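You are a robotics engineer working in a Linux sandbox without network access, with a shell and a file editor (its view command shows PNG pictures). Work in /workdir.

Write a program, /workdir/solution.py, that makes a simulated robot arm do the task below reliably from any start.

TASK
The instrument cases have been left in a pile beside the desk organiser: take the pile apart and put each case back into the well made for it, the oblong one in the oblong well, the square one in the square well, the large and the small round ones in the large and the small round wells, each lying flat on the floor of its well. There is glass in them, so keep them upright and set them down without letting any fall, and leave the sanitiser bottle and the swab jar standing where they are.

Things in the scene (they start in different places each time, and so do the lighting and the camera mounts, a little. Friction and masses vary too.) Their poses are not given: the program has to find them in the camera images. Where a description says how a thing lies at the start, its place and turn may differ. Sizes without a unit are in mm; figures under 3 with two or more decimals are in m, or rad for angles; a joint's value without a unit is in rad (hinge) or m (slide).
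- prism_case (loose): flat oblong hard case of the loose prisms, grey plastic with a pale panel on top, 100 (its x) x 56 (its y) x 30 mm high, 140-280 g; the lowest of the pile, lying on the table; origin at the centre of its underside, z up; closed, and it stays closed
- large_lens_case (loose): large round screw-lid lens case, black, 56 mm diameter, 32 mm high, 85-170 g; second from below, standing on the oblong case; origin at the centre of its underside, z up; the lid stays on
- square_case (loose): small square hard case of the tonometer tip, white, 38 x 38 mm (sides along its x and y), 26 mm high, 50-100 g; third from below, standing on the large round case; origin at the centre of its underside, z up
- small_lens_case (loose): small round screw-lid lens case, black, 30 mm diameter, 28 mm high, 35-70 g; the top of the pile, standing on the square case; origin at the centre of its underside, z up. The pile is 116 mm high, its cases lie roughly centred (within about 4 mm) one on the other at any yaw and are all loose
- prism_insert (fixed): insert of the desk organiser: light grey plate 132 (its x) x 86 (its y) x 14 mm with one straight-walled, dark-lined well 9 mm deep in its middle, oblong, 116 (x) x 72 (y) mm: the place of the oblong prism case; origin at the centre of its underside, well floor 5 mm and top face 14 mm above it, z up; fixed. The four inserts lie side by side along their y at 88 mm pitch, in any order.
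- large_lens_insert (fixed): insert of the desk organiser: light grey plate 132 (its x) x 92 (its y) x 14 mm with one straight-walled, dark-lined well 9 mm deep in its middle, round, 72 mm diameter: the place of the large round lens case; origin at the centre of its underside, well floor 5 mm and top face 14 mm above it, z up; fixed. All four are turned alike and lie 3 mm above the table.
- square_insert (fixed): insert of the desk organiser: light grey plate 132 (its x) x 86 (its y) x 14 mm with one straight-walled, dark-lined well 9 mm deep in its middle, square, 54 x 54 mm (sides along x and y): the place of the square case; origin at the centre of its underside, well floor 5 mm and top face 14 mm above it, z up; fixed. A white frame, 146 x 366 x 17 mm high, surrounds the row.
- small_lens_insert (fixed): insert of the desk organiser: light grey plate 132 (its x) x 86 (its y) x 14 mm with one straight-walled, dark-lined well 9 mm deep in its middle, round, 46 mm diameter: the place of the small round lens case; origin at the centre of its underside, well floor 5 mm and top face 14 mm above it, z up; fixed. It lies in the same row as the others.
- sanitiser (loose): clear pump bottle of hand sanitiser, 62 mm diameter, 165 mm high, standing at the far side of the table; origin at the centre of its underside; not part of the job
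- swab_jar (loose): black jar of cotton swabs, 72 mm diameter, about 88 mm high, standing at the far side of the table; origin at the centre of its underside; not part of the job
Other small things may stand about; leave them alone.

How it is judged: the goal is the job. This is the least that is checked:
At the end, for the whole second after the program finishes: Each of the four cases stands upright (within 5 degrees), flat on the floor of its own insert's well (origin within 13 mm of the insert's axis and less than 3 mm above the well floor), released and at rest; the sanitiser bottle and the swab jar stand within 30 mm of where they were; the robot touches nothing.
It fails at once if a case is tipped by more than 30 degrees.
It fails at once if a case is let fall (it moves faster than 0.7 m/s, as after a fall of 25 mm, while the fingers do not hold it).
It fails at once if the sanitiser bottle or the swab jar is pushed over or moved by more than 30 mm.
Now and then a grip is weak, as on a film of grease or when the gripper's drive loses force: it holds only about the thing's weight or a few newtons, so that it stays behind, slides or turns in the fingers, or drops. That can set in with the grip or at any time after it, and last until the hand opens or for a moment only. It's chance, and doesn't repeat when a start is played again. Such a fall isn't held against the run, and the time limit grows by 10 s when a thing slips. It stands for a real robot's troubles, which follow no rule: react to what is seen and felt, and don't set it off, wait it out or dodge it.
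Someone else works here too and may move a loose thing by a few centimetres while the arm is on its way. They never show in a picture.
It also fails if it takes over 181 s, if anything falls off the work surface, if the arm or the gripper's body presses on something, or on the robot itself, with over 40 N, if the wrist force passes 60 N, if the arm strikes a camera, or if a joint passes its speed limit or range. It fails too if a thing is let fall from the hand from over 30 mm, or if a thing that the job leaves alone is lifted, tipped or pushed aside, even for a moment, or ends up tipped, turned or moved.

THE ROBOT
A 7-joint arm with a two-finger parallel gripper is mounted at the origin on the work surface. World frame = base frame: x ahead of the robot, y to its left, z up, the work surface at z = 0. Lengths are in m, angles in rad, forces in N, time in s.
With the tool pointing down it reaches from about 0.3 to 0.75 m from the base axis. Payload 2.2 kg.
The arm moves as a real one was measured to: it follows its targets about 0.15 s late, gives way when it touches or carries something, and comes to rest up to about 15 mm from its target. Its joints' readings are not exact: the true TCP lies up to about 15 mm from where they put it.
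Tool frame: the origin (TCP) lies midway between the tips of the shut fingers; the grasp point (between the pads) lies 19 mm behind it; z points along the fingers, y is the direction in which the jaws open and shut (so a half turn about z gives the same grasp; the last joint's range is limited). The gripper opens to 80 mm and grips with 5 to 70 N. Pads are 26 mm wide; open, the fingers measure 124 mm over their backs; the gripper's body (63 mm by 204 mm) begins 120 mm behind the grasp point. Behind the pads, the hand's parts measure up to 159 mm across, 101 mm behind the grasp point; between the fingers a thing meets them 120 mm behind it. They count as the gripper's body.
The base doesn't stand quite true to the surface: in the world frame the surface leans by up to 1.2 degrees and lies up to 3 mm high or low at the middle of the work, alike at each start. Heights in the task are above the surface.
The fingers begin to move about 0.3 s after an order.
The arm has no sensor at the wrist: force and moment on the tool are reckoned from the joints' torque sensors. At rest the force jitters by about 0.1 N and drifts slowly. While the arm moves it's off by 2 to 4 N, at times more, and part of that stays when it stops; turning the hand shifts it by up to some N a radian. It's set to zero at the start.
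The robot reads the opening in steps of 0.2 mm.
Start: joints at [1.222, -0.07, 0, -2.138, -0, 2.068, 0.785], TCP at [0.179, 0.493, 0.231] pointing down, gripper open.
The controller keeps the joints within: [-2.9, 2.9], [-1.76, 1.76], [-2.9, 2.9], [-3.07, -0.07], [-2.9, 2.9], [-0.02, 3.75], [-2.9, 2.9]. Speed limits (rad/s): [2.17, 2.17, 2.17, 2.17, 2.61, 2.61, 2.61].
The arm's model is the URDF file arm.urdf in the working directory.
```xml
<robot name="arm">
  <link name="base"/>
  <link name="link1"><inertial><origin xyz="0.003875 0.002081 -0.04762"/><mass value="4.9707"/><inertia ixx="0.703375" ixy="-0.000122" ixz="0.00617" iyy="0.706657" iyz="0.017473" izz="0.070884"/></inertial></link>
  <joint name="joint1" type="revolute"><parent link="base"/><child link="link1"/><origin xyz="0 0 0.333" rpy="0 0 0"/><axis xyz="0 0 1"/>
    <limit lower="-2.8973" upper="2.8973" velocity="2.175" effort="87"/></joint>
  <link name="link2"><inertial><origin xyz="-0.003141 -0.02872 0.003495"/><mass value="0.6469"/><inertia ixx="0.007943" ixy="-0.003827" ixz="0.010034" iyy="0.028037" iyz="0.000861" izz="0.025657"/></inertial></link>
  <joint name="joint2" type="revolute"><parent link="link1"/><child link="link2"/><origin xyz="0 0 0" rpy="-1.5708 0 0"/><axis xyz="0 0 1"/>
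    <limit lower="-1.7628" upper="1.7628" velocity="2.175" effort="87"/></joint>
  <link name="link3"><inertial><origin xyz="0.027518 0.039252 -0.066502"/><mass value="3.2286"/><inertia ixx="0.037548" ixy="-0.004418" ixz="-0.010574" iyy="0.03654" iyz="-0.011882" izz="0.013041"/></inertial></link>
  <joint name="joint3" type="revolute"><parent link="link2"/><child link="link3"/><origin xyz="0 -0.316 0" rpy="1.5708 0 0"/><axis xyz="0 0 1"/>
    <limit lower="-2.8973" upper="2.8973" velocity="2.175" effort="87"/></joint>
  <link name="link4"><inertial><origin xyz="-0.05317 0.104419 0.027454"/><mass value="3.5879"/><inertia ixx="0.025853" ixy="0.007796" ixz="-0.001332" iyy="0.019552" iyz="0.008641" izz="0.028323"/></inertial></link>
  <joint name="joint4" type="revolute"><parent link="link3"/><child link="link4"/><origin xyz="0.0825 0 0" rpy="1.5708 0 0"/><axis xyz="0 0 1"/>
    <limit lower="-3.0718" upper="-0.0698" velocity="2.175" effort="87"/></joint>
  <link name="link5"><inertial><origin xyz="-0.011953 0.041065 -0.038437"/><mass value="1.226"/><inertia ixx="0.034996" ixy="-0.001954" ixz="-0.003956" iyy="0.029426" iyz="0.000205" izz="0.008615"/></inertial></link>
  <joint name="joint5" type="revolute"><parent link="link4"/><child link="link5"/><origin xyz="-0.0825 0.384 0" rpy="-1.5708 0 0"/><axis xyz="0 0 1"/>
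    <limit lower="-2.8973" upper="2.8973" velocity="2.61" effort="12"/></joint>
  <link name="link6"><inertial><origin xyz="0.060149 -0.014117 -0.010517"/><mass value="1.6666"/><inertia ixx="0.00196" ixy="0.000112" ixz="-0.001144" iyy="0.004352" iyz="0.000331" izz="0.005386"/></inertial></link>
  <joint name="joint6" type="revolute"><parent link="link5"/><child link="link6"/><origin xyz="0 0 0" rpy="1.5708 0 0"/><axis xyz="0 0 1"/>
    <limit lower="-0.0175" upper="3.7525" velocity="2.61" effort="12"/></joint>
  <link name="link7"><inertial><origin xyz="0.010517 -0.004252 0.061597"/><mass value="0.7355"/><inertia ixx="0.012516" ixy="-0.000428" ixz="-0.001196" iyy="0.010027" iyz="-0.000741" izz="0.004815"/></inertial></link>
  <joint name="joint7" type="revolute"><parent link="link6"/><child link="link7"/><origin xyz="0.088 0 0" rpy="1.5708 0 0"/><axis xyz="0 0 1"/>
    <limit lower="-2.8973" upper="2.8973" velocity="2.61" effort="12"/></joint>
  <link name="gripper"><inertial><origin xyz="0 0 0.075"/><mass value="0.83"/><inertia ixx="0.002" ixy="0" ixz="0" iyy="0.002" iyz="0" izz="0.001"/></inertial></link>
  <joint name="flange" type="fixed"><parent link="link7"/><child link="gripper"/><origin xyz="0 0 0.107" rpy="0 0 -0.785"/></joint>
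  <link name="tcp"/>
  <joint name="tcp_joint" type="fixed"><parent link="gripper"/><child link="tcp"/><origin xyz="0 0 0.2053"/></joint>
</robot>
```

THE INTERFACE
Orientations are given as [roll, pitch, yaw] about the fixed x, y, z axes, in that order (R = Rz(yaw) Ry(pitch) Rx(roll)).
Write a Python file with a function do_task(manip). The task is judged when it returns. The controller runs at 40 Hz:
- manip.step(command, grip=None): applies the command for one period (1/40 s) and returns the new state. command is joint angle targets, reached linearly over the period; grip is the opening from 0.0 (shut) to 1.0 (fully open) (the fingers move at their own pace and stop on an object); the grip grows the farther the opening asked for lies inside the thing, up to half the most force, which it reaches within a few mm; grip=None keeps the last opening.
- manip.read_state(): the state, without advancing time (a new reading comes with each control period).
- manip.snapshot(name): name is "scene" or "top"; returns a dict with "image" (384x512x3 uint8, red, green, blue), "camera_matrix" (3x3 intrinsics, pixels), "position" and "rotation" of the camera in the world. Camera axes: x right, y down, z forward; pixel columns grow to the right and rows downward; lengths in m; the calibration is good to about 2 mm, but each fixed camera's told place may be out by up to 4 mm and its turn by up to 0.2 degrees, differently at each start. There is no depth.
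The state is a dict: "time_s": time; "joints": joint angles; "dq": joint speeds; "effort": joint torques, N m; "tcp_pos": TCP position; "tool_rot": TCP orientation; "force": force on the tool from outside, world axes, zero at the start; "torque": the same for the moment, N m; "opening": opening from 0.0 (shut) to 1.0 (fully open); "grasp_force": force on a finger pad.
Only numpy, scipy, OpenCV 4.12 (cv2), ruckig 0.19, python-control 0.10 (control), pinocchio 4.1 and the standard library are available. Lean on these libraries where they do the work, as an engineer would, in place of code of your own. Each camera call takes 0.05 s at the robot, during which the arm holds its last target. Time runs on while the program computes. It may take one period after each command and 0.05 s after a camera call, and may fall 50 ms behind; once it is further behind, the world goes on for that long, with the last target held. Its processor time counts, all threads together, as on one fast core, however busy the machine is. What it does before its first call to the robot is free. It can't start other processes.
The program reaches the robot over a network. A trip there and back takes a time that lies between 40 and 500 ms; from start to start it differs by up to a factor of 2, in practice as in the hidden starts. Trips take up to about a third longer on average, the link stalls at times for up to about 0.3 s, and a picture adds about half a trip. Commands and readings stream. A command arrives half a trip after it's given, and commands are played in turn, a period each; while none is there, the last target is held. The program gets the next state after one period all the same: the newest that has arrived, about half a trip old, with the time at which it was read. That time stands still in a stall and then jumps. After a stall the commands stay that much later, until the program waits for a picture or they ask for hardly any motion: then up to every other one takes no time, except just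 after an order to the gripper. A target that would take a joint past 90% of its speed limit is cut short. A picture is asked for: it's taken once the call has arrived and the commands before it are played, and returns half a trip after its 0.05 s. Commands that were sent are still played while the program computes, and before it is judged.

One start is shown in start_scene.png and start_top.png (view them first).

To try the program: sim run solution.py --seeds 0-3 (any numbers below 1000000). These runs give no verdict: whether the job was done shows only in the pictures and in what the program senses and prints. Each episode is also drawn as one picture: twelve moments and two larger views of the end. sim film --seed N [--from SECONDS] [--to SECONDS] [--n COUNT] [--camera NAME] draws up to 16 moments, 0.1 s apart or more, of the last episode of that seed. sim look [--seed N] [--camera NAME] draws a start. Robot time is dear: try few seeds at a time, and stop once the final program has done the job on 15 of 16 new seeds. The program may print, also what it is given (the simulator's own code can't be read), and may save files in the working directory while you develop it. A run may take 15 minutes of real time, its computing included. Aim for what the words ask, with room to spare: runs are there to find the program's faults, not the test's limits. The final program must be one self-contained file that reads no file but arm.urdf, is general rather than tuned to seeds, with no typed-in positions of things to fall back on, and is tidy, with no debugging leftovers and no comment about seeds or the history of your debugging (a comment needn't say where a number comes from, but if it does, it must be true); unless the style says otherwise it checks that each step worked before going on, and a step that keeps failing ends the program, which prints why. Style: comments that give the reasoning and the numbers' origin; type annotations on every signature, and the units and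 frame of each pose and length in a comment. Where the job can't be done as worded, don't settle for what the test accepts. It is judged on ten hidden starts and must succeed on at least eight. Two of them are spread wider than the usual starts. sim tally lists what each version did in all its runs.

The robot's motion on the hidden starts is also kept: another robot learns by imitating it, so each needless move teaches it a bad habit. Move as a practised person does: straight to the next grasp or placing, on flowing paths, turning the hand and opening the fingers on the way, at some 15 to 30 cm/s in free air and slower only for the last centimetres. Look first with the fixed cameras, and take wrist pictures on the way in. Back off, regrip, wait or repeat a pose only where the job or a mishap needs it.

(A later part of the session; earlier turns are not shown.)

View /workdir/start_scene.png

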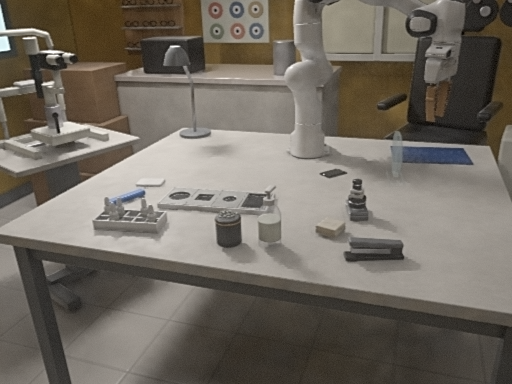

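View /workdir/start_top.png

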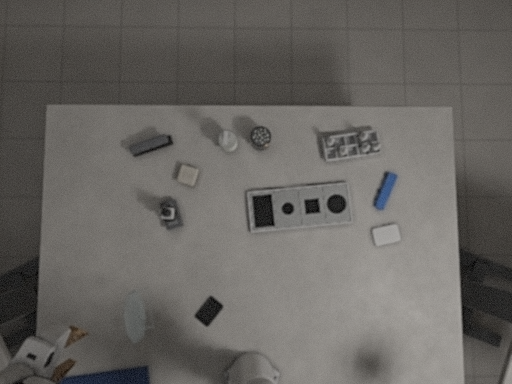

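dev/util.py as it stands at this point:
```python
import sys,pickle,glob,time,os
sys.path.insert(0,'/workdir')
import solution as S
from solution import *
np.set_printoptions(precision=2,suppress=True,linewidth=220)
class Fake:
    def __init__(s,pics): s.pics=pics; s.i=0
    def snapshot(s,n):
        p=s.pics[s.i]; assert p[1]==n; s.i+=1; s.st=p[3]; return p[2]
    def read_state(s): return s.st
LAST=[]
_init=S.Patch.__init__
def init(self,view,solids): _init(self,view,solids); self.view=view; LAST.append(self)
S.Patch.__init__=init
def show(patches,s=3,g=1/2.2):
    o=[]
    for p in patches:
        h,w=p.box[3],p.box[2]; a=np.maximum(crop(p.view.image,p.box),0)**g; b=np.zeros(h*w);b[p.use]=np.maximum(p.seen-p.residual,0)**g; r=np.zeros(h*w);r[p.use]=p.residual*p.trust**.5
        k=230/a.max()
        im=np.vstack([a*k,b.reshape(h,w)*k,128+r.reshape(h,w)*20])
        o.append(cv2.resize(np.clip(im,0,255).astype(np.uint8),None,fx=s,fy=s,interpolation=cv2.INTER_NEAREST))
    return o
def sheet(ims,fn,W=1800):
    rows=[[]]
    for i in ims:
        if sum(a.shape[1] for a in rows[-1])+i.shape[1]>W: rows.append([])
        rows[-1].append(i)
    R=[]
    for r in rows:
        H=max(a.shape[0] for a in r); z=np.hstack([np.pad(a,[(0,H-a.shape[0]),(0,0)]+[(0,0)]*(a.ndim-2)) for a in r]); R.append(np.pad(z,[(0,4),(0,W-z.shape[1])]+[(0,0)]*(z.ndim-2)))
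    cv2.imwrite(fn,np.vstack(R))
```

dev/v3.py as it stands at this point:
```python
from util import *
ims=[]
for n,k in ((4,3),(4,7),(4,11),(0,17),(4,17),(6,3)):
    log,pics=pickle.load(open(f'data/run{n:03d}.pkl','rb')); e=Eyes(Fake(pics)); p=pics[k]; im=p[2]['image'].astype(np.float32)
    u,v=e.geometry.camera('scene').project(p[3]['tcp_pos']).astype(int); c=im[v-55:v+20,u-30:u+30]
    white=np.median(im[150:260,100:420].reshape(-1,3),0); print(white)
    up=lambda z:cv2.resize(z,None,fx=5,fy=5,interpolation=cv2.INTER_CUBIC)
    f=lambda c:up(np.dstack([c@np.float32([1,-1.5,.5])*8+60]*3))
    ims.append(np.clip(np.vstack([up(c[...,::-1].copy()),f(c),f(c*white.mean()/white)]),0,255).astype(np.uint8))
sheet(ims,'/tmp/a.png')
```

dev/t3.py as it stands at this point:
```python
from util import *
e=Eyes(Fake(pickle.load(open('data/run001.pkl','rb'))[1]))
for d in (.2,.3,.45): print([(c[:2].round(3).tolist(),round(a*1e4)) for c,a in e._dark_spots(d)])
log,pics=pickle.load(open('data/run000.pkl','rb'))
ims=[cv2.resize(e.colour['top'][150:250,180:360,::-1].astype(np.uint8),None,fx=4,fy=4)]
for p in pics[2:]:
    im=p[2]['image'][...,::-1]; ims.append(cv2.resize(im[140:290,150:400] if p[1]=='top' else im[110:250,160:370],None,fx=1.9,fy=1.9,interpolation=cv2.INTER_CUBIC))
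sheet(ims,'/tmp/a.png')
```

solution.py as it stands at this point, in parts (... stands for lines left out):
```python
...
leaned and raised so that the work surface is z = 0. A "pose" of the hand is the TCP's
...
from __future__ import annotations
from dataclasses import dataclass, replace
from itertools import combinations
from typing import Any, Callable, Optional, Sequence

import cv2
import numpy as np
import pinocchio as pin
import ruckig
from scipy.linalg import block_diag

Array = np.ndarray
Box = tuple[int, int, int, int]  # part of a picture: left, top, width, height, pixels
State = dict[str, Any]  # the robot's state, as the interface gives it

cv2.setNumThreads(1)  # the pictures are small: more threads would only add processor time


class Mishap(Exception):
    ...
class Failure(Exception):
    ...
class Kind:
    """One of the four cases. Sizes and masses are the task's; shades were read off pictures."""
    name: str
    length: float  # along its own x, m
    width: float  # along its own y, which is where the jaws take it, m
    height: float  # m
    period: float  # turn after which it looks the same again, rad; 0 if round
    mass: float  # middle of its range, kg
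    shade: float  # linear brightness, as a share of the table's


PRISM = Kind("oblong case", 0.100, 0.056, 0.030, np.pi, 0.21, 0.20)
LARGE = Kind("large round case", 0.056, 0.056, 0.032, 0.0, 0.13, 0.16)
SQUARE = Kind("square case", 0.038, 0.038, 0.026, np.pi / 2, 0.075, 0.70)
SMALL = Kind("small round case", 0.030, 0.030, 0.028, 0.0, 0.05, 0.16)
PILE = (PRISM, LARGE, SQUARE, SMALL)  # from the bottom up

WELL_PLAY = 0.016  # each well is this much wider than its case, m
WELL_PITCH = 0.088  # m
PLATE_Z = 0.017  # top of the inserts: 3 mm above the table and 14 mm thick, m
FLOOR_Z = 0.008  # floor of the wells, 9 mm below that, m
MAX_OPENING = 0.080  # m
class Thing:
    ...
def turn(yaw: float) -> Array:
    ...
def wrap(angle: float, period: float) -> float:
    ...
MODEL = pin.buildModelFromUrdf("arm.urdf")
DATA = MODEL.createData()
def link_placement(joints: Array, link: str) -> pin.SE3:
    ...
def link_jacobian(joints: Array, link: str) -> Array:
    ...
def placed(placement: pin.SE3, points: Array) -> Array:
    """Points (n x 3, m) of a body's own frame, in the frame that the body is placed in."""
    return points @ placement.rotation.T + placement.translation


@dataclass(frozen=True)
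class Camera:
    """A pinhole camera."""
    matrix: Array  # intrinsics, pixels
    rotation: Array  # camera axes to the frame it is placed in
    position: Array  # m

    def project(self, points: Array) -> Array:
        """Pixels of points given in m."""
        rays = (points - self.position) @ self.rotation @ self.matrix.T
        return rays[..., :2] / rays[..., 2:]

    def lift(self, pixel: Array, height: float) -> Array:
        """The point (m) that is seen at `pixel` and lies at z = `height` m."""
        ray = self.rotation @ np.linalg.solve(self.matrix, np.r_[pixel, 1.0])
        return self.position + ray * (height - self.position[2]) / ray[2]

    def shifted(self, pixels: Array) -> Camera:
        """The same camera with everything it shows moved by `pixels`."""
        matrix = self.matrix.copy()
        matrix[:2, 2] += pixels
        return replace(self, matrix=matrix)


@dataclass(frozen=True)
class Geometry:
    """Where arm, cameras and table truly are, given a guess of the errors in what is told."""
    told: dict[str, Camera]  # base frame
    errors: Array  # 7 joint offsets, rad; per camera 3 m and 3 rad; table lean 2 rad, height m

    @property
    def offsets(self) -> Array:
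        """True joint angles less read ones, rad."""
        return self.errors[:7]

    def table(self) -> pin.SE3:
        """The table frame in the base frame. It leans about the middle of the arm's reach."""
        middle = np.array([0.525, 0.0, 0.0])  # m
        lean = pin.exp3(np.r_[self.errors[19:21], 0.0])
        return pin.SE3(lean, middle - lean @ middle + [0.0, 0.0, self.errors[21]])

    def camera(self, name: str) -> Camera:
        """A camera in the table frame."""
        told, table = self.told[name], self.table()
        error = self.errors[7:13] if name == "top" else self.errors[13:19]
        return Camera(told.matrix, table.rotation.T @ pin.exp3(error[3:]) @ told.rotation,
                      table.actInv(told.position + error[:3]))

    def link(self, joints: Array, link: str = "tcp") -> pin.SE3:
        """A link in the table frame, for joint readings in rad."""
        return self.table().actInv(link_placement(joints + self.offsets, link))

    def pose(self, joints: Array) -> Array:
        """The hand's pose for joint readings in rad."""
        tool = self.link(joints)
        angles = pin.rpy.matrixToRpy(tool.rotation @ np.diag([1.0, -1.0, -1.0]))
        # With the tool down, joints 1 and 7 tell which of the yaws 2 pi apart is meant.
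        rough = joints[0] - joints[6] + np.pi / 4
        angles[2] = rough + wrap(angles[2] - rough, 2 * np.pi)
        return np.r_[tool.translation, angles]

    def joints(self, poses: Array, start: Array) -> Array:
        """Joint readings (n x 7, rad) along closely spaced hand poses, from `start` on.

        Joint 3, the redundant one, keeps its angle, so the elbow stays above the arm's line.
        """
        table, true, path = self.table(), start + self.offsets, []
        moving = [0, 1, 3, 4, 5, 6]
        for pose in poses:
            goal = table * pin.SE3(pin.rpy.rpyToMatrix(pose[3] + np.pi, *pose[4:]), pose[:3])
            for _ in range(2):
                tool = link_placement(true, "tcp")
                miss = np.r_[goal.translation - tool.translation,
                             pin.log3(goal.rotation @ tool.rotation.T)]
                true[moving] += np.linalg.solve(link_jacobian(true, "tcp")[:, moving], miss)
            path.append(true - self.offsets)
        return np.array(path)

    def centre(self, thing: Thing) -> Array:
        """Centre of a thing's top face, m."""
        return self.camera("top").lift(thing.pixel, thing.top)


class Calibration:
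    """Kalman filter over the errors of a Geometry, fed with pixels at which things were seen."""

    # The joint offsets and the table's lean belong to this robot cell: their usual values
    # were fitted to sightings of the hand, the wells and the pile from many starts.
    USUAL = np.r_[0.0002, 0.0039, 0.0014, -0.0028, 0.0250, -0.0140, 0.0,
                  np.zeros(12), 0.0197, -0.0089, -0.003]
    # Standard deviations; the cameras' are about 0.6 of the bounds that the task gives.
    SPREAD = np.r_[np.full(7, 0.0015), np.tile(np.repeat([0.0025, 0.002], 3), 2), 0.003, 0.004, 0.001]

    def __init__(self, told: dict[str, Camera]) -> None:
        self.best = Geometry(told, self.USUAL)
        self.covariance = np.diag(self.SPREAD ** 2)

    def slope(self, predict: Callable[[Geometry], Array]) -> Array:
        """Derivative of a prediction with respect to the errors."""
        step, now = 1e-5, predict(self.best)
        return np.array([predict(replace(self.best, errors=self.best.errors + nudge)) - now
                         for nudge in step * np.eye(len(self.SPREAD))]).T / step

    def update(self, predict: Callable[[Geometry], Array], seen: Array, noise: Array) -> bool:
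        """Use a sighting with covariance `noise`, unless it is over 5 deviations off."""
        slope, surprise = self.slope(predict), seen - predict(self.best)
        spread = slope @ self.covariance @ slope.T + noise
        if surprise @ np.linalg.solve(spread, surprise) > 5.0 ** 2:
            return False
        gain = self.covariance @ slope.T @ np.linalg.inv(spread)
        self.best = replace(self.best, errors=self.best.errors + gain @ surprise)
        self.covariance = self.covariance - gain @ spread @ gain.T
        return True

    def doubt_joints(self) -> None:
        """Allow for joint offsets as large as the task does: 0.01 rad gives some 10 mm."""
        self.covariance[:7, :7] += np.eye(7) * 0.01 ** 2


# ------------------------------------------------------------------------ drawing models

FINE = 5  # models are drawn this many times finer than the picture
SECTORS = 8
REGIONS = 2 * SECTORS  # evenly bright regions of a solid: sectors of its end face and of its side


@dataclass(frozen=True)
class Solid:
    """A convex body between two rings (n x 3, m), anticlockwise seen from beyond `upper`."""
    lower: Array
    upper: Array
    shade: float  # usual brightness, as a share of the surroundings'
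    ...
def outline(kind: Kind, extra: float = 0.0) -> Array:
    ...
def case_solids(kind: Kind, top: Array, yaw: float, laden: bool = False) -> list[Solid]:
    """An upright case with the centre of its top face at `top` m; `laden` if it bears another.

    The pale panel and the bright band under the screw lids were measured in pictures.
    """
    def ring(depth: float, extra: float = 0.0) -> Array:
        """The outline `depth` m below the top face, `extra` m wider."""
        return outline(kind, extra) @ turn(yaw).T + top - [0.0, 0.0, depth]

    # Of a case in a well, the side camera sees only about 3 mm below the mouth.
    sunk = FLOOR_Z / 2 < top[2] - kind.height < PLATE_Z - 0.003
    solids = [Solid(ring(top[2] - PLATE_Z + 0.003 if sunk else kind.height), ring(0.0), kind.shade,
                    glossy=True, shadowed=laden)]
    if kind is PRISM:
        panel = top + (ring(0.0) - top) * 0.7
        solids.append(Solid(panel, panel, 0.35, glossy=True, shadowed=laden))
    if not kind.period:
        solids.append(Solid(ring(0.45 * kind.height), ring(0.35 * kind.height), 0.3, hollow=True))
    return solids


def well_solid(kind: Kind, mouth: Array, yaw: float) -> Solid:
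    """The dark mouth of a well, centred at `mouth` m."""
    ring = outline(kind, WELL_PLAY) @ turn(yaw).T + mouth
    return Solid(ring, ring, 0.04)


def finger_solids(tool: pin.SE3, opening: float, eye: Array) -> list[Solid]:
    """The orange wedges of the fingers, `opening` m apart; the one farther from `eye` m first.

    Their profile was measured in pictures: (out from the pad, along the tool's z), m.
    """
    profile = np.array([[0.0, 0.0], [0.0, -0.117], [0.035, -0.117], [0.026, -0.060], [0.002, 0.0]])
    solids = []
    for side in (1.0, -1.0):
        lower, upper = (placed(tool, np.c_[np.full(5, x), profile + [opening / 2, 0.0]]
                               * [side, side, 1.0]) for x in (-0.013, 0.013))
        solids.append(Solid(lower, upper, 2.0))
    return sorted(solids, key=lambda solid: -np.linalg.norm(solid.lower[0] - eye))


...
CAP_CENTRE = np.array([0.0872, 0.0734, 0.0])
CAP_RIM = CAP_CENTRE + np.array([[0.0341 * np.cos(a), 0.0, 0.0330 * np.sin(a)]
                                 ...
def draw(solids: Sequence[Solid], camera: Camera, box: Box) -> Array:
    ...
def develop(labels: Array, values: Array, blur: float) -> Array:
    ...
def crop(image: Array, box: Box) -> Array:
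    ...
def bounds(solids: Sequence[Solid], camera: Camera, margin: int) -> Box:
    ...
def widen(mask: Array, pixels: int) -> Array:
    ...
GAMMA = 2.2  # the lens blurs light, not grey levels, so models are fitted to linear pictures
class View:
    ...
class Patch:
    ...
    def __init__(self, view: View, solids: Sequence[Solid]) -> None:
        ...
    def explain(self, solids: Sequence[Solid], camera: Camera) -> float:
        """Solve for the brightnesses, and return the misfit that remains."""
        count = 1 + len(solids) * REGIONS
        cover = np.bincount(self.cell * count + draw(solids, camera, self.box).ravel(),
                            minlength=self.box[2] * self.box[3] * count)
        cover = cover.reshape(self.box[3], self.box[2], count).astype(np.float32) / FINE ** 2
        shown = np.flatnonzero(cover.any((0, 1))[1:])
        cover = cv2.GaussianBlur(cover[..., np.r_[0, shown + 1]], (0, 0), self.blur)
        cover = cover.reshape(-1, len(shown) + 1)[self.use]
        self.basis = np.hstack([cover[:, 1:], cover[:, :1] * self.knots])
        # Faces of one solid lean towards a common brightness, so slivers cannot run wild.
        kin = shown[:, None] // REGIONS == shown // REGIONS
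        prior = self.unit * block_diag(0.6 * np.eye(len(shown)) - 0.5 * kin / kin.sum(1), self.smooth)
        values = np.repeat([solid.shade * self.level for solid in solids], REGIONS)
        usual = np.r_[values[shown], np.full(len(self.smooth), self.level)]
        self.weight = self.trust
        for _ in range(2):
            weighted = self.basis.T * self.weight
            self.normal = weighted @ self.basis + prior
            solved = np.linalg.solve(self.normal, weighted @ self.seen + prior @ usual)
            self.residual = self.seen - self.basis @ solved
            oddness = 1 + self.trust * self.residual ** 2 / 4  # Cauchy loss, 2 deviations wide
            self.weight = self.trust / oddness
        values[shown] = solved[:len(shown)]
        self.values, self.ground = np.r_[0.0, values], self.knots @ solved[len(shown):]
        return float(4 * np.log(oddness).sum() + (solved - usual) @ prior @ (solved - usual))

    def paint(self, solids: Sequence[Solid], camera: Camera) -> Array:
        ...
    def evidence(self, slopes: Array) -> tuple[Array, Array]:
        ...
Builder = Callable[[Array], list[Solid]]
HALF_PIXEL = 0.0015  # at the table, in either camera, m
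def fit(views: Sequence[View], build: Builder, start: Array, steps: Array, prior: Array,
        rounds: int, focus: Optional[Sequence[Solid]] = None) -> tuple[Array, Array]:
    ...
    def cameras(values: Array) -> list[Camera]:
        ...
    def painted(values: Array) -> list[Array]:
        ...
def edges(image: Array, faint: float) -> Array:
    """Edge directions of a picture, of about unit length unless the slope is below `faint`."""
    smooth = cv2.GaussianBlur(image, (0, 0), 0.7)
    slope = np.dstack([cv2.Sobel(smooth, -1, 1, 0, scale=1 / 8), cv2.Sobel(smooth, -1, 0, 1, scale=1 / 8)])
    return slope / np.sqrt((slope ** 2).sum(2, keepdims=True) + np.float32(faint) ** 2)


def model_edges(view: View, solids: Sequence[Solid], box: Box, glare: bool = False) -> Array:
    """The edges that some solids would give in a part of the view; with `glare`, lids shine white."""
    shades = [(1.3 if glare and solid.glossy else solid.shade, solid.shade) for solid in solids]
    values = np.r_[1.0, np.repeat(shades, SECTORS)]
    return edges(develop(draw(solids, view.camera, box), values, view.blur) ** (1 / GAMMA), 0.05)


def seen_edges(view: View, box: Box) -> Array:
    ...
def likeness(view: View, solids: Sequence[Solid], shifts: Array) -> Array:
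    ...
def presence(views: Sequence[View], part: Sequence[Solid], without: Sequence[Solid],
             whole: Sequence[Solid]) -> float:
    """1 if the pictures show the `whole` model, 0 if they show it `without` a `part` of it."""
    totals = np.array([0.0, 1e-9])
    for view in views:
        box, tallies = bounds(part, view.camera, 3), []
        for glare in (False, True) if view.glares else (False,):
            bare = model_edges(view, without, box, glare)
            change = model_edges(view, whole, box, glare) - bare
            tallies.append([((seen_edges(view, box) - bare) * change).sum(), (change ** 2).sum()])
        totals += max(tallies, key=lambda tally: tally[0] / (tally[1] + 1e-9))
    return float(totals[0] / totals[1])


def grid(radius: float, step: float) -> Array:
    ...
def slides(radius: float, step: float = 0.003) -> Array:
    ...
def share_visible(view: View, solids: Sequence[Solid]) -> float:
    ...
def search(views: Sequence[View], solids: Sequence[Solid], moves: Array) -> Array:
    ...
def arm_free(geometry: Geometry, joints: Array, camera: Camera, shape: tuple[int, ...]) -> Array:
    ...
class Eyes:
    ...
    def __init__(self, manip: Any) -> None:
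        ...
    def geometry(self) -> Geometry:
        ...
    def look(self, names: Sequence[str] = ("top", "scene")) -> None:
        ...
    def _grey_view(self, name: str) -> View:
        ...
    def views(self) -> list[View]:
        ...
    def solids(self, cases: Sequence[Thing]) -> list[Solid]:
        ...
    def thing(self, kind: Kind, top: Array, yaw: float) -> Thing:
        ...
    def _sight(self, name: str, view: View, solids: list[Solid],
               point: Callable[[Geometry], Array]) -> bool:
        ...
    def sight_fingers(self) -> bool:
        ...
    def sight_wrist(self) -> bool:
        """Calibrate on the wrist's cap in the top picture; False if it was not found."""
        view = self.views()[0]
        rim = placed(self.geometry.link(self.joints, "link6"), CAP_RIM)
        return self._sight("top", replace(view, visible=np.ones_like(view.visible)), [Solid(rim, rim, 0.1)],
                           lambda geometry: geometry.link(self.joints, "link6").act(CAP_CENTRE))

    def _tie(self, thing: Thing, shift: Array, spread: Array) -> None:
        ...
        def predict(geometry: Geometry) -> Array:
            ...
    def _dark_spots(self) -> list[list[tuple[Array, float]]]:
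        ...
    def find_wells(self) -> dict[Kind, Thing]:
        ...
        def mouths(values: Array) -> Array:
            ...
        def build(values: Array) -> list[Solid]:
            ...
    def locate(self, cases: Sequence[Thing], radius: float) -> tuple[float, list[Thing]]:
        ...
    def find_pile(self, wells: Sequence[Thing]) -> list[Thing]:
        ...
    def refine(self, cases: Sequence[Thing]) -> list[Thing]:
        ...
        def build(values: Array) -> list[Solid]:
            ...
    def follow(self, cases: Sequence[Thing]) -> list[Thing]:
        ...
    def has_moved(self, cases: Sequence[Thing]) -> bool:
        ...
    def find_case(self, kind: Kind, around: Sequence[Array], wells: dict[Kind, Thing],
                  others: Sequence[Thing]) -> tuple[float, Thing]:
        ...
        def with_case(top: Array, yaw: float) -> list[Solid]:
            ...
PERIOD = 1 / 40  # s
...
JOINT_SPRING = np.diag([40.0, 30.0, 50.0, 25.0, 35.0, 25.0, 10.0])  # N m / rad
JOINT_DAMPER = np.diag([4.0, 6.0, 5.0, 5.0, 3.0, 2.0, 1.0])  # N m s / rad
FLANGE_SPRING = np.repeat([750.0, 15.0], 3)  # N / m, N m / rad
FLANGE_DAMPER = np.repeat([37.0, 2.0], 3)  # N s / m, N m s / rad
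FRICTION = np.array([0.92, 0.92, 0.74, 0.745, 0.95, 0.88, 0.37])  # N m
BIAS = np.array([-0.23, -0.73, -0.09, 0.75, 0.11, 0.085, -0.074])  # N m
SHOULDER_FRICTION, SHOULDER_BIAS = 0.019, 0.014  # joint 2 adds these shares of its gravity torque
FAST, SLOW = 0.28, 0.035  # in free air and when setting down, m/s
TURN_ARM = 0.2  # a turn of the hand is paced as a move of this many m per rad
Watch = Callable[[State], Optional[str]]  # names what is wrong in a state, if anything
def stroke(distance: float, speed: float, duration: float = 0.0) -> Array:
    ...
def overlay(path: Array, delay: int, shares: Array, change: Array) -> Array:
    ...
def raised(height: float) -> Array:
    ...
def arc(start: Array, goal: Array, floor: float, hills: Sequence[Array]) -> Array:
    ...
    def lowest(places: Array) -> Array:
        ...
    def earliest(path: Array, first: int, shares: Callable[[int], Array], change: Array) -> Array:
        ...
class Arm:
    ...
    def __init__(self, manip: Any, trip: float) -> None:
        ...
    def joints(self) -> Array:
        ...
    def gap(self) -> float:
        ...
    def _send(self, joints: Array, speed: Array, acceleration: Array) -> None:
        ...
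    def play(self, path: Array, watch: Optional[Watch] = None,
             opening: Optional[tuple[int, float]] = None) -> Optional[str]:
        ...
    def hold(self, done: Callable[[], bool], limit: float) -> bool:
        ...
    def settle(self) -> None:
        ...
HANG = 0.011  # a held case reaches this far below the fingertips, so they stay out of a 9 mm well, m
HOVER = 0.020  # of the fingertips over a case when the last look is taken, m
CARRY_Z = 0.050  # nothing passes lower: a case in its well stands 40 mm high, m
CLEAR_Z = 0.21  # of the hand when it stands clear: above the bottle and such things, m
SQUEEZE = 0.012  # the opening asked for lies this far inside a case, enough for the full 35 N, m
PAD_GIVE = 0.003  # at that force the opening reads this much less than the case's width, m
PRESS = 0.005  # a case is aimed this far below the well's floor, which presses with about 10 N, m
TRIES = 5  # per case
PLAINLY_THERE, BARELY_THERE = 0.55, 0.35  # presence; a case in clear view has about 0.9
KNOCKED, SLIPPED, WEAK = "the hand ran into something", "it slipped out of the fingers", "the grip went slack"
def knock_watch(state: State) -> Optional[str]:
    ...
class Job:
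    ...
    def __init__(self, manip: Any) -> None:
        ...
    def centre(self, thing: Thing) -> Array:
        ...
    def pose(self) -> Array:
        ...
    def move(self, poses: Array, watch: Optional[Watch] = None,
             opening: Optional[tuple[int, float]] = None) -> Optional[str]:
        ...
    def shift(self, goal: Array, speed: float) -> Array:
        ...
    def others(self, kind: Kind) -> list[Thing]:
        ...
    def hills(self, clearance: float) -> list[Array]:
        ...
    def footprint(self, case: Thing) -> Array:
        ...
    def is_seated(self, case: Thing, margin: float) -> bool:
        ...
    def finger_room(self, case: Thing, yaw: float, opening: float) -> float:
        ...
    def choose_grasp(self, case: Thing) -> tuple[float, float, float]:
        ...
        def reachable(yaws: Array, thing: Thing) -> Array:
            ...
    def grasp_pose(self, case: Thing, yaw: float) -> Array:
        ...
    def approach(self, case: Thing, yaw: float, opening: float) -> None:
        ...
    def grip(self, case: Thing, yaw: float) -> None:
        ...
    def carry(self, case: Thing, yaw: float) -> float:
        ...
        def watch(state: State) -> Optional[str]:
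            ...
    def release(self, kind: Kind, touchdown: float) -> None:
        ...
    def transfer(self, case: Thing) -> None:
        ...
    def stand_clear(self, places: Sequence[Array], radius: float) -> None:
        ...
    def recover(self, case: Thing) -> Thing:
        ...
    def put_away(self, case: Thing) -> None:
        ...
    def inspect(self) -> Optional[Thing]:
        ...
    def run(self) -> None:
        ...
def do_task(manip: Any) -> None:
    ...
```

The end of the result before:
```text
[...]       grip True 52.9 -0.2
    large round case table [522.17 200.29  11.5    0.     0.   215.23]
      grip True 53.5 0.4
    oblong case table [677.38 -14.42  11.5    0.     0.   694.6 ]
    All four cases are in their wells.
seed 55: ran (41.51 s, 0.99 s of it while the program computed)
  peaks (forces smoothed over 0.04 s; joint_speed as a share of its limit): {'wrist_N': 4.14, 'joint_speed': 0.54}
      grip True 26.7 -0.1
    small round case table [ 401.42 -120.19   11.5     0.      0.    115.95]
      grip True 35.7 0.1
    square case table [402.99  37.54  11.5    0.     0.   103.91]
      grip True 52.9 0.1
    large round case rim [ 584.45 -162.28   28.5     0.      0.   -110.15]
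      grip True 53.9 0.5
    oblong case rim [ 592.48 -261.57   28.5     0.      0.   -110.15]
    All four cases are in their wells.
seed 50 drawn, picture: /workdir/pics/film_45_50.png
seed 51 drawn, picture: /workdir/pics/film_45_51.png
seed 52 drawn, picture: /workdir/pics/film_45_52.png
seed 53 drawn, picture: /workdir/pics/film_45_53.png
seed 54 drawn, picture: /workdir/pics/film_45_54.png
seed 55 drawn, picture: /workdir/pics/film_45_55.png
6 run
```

```bash
cd /workdir; python - <<'E'
s=open('solution.py').read()
def rep(a,b):
    global s
    assert s.count(a)>=1,a
    s=s.replace(a,b)
rep("    shade: float  # linear brightness, as a share of the table's\n","    shades: tuple[float, float]  # linear brightness of lid and side, as shares of the table's\n")
rep("0.21, 0.20)","0.21, (0.22, 0.15))"); rep("0.13, 0.16)","0.13, (0.16, 0.09))"); rep("0.05, 0.16)","0.05, (0.16, 0.09))"); rep("0.075, 0.70)","0.075, SQ)")
rep("    shade: float  # usual brightness, as a share of the surroundings'","    shades: tuple[float, float]  # usual brightness of end face and side, as shares of the ground's")
rep("ring(0.0), kind.shade,","ring(0.0), kind.shades,"); rep("panel, 0.35,","panel, (0.38, 0.38),"); rep("0.3, hollow","(0.3, 0.3), hollow"); rep("ring, ring, 0.04)","ring, ring, (0.04, 0.04))"); rep("upper, 2.0)","upper, (2.0, 2.0))"); rep("rim, rim, 0.1)","rim, rim, (0.1, 0.1))")
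rep("values = np.repeat([solid.shade * self.level for solid in solids], REGIONS)","values = np.repeat([solid.shades for solid in solids], SECTORS) * self.level")
rep("[(1.3 if glare and solid.glossy else solid.shade, solid.shade) for solid in solids]","[(max(1.3, solid.shades[0]), solid.shades[1]) if glare and solid.glossy else solid.shades\n              for solid in solids]")
rep("def model_edges(view: View, solids: Sequence[Solid], box: Box, glare: bool = False)","def model_edges(view: View, solids: Sequence[Solid], box: Box, glare: bool = False, faint: float = 0.05)")
rep("** (1 / GAMMA), 0.05)","** (1 / GAMMA), faint)"); rep("without, box, glare)","without, box, glare, FA)"); rep("whole, box, glare)","whole, box, glare, FA)")
rep("import ruckig\n","import ruckig\nimport os\nSQ,FA=eval(os.environ.get('FF','(1.3,.5),.05'))\n")
open('solution.py','w').write(s)
E
cat > dev/lone.py <<'E'
from util import *
import io,contextlib
from multiprocessing import Pool
KN={k.name:k for k in PILE}
EX={12:{5:(SMALL,'table',[.619,.135,.012,0,0,0],3),13:(SQUARE,'plate',[.62625,-.1213,.029,0,0,.5],2)},13:{10:(SQUARE,'table',[.5626,.170,.012,0,0,.3],2)}}
def one(n):
    log,pics=pickle.load(open(f'data/run{n:03d}.pkl','rb')); F=Fake(pics); out=[];ims=[]
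    with contextlib.redirect_stdout(io.StringIO()):
        e=Eyes(F); w=e.find_wells(); pile=e.find_pile(list(w.values())); e.sight_fingers(); F.i=2; e.look(); e.sight_fingers(); e.sight_wrist(); done=[]; g=e.geometry
        for i,p in enumerate(pics):
            if p[4]: k,mode,T,pl=p[4]; k=KN[k]; oth=[e.thing(KN[a],b,c) for a,b,c in pl]
            elif i in EX.get(n,{}): k,mode,T,m=EX[n][i]; T=np.array(T); oth=pile[:m]
            else: continue
            F.i=i-1; e.look(); t0=time.process_time()
            sc,c=e.find_case(k,[T[:3]+[.03,-.03,0]],w,oth+done); t=time.process_time()-t0; ims+=show(LAST[-2:]); d=g.centre(c)
            j=Job.__new__(Job); j.eyes=e; j.wells=w
            ab=[e.find_case(o.kind,[T[:3]],w,oth+done+[c])[0] for o in oth[-1:]]
            out.append('%d %s %s sc %.2f err %s z %.0f yaw %.2f seated %s absent %s t %.1f'%(n,k.name[:5],mode,sc,((d[:2]-T[:2])*1000).round(1),(d[2]-k.height)*1000,wrap(c.yaw-T[5],k.period) if k.period else 0,j.is_seated(c,.001),np.array(ab),t)); done.append(c)
    return out,ims
if __name__=='__main__':
    R=Pool(4).map(one,[12,13,50,51,52,53,54,55]); print('\n'.join(sorted(sum([r[0] for r in R],[]),key=lambda x:x[3:]))); sheet(sum([r[1] for r in R],[]),'/tmp/a.png')
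E
for ff in "(1.3,.5),.03" "(1.3,.5),.05"; do echo $ff; FF=$ff OMP_NUM_THREADS=1 python dev/lone.py; done
```

View /tmp/a.png

```text
(1.3,.5),.03
51 large rim sc 0.28 err [ 7.1 -9.5] z 8 yaw 0.00 seated True absent [0.29] t 0.4
52 large rim sc 0.55 err [-0.6  2.7] z 12 yaw 0.00 seated False absent [0.48] t 0.5
50 large rim sc 0.86 err [-2.7  2.5] z 12 yaw 0.00 seated False absent [0.28] t 0.3
55 large rim sc 0.90 err [-0.1 -2.4] z 12 yaw 0.00 seated False absent [0.28] t 0.3
54 large table sc 0.90 err [ 0.  -2.3] z 0 yaw 0.00 seated False absent [0.35] t 0.3
53 large table sc 0.94 err [2.1 0.5] z 0 yaw 0.00 seated False absent [0.34] t 0.3
51 oblon rim sc 0.80 err [-19.3   1.3] z 8 yaw -0.04 seated False absent [] t 0.7
55 oblon rim sc 0.99 err [-4.7  3. ] z 12 yaw -0.03 seated False absent [] t 0.4
52 oblon rim sc 1.00 err [ 0.9 -0.4] z 12 yaw 0.02 seated False absent [] t 0.4
54 oblon table sc 0.51 err [ 0.4 -2.1] z 8 yaw -0.01 seated False absent [] t 0.4
50 oblon table sc 0.58 err [-1.8 -1. ] z 0 yaw -0.01 seated False absent [] t 0.4
53 oblon table sc 0.58 err [2.3 0.4] z 0 yaw 0.01 seated False absent [] t 0.4
51 small plate sc 0.79 err [-1.7  0.6] z 17 yaw 0.00 seated False absent [0.65] t 0.3
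50 small rim sc 0.82 err [-4.5 -7.4] z 8 yaw 0.00 seated True absent [0.35] t 0.3
52 small rim sc 0.90 err [-0.5 -9.2] z 8 yaw 0.00 seated True absent [0.34] t 0.3
54 small rim sc 0.96 err [4.  1.9] z 8 yaw 0.00 seated False absent [0.33] t 0.3
53 small table sc 0.55 err [-0.1 -1.6] z 0 yaw 0.00 seated False absent [0.56] t 0.3
12 small table sc 0.85 err [ 0.1 -2.8] z 0 yaw 0.00 seated False absent [0.57] t 0.3
55 small table sc 0.88 err [ 0.6 -0.5] z 0 yaw 0.00 seated False absent [0.4] t 0.3
12 squar plate sc 0.90 err [-0.6  1. ] z 17 yaw -0.02 seated False absent [0.31] t 0.3
52 squar plate sc 0.95 err [-0.8 -1.2] z 17 yaw 0.02 seated False absent [0.43] t 0.3
50 squar table sc 0.63 err [-0.3 -1.4] z 0 yaw 0.00 seated False absent [0.4] t 0.4
55 squar table sc 0.67 err [-0.2  3.2] z 0 yaw -0.08 seated False absent [0.46] t 0.3
54 squar table sc 0.74 err [ 0.2 -1.4] z 0 yaw -0.05 seated False absent [0.49] t 0.3
51 squar table sc 0.80 err [ 0.1 -0.7] z 0 yaw 0.04 seated False absent [0.44] t 0.3
13 squar table sc 0.80 err [-0.8 -0.8] z 0 yaw -0.01 seated False absent [0.79] t 0.3
53 squar table sc 0.85 err [1.4 0.4] z 0 yaw -0.06 seated False absent [0.53] t 0.3
(1.3,.5),.05
51 large rim sc 0.26 err [  8.2 -10.4] z 8 yaw 0.00 seated True absent [0.28] t 0.3
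52 large rim sc 0.64 err [-0.6  2.7] z 12 yaw 0.00 seated False absent [0.5] t 0.3
50 large rim sc 0.92 err [-2.7  2.5] z 12 yaw 0.00 seated False absent [0.28] t 0.3
55 large rim sc 0.97 err [-0.3 -2.5] z 12 yaw 0.00 seated False absent [0.23] t 0.5
54 large table sc 0.98 err [ 0.  -2.3] z 0 yaw 0.00 seated False absent [0.36] t 0.3
53 large table sc 1.03 err [2.1 0.5] z 0 yaw 0.00 seated False absent [0.36] t 0.3
51 oblon rim sc 0.91 err [-19.4   1.6] z 8 yaw -0.04 seated False absent [] t 0.5
52 oblon rim sc 1.11 err [ 0.9 -0.4] z 12 yaw 0.02 seated False absent [] t 0.4
55 oblon rim sc 1.13 err [-4.5  3. ] z 12 yaw -0.03 seated False absent [] t 0.6
54 oblon table sc 0.57 err [ 0.4 -2.1] z 8 yaw -0.01 seated False absent [] t 0.5
50 oblon table sc 0.65 err [-1.8 -1.1] z 0 yaw -0.01 seated False absent [] t 0.4
53 oblon table sc 0.65 err [2.3 0.4] z 0 yaw 0.01 seated False absent [] t 0.4
51 small plate sc 0.88 err [-1.7  0.6] z 17 yaw 0.00 seated False absent [0.79] t 0.3
52 small rim sc 0.95 err [-0.5 -9.2] z 8 yaw 0.00 seated True absent [0.36] t 0.3
50 small rim sc 0.97 err [-4.4 -7.4] z 8 yaw 0.00 seated True absent [0.44] t 0.4
54 small rim sc 1.01 err [4.  1.9] z 8 yaw 0.00 seated False absent [0.33] t 0.3
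53 small table sc 0.62 err [-0.1 -1.6] z 0 yaw 0.00 seated False absent [0.64] t 0.3
12 small table sc 0.95 err [ 0.1 -2.8] z 0 yaw 0.00 seated False absent [0.69] t 0.3
55 small table sc 0.97 err [ 0.6 -0.5] z 0 yaw 0.00 seated False absent [0.51] t 0.3
12 squar plate sc 1.09 err [-0.5  0.8] z 17 yaw -0.01 seated False absent [0.3] t 0.3
52 squar plate sc 1.13 err [-0.8 -1.2] z 17 yaw 0.02 seated False absent [0.42] t 0.3
50 squar table sc 0.83 err [-0.3 -1.4] z 0 yaw 0.00 seated False absent [0.37] t 0.4
55 squar table sc 0.85 err [-0.2  3.2] z 0 yaw -0.08 seated False absent [0.5] t 0.5
54 squar table sc 0.91 err [ 0.4 -1.3] z 0 yaw -0.05 seated False absent [0.48] t 0.3
51 squar table sc 1.00 err [ 0.1 -0.7] z 0 yaw 0.04 seated False absent [0.46] t 0.3
13 squar table sc 1.01 err [-0.8 -0.8] z 0 yaw -0.01 seated False absent [0.78] t 0.5
53 squar table sc 1.07 err [1.4 0.4] z 0 yaw -0.06 seated False absent [0.51] t 0.3
```

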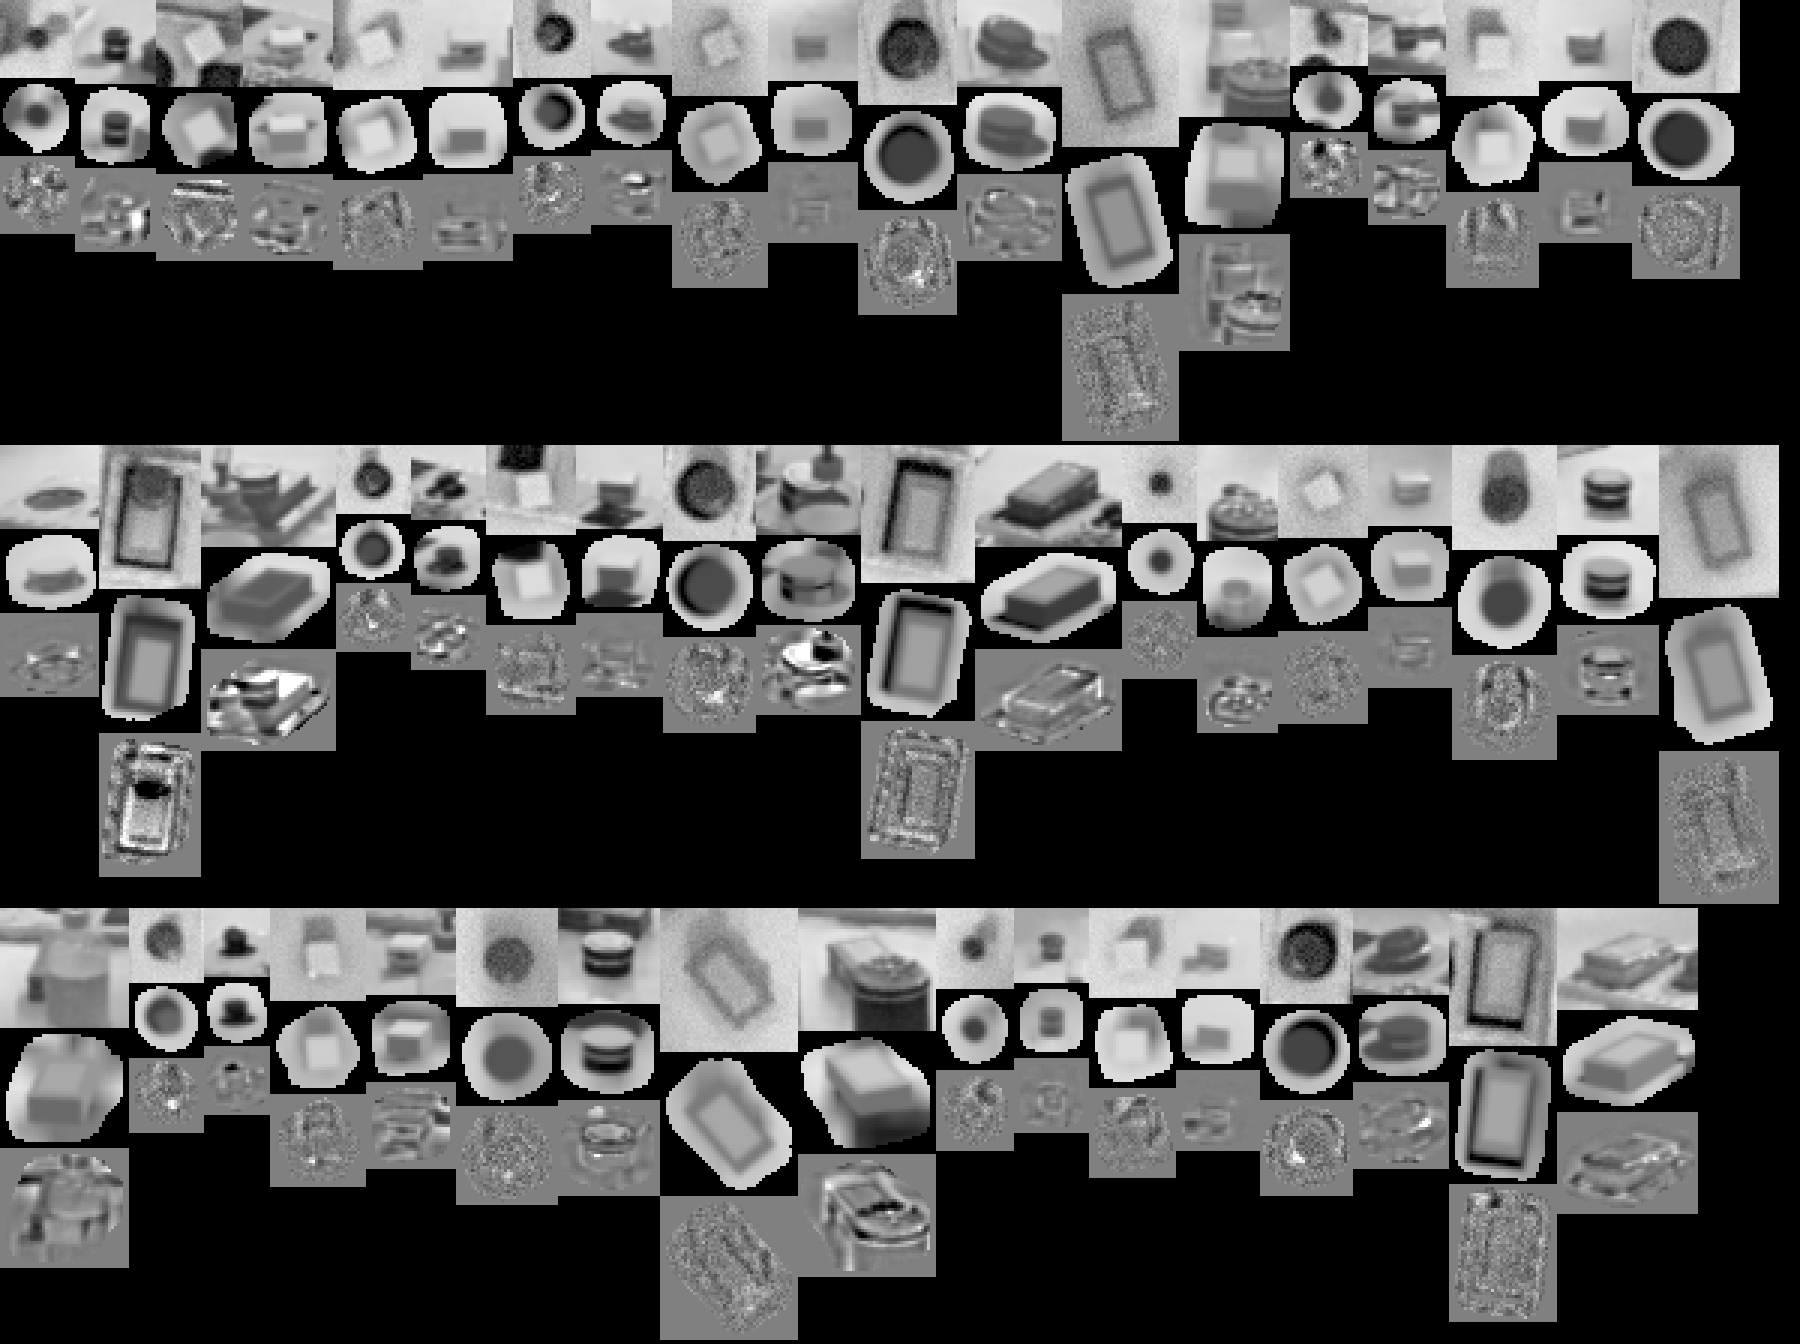

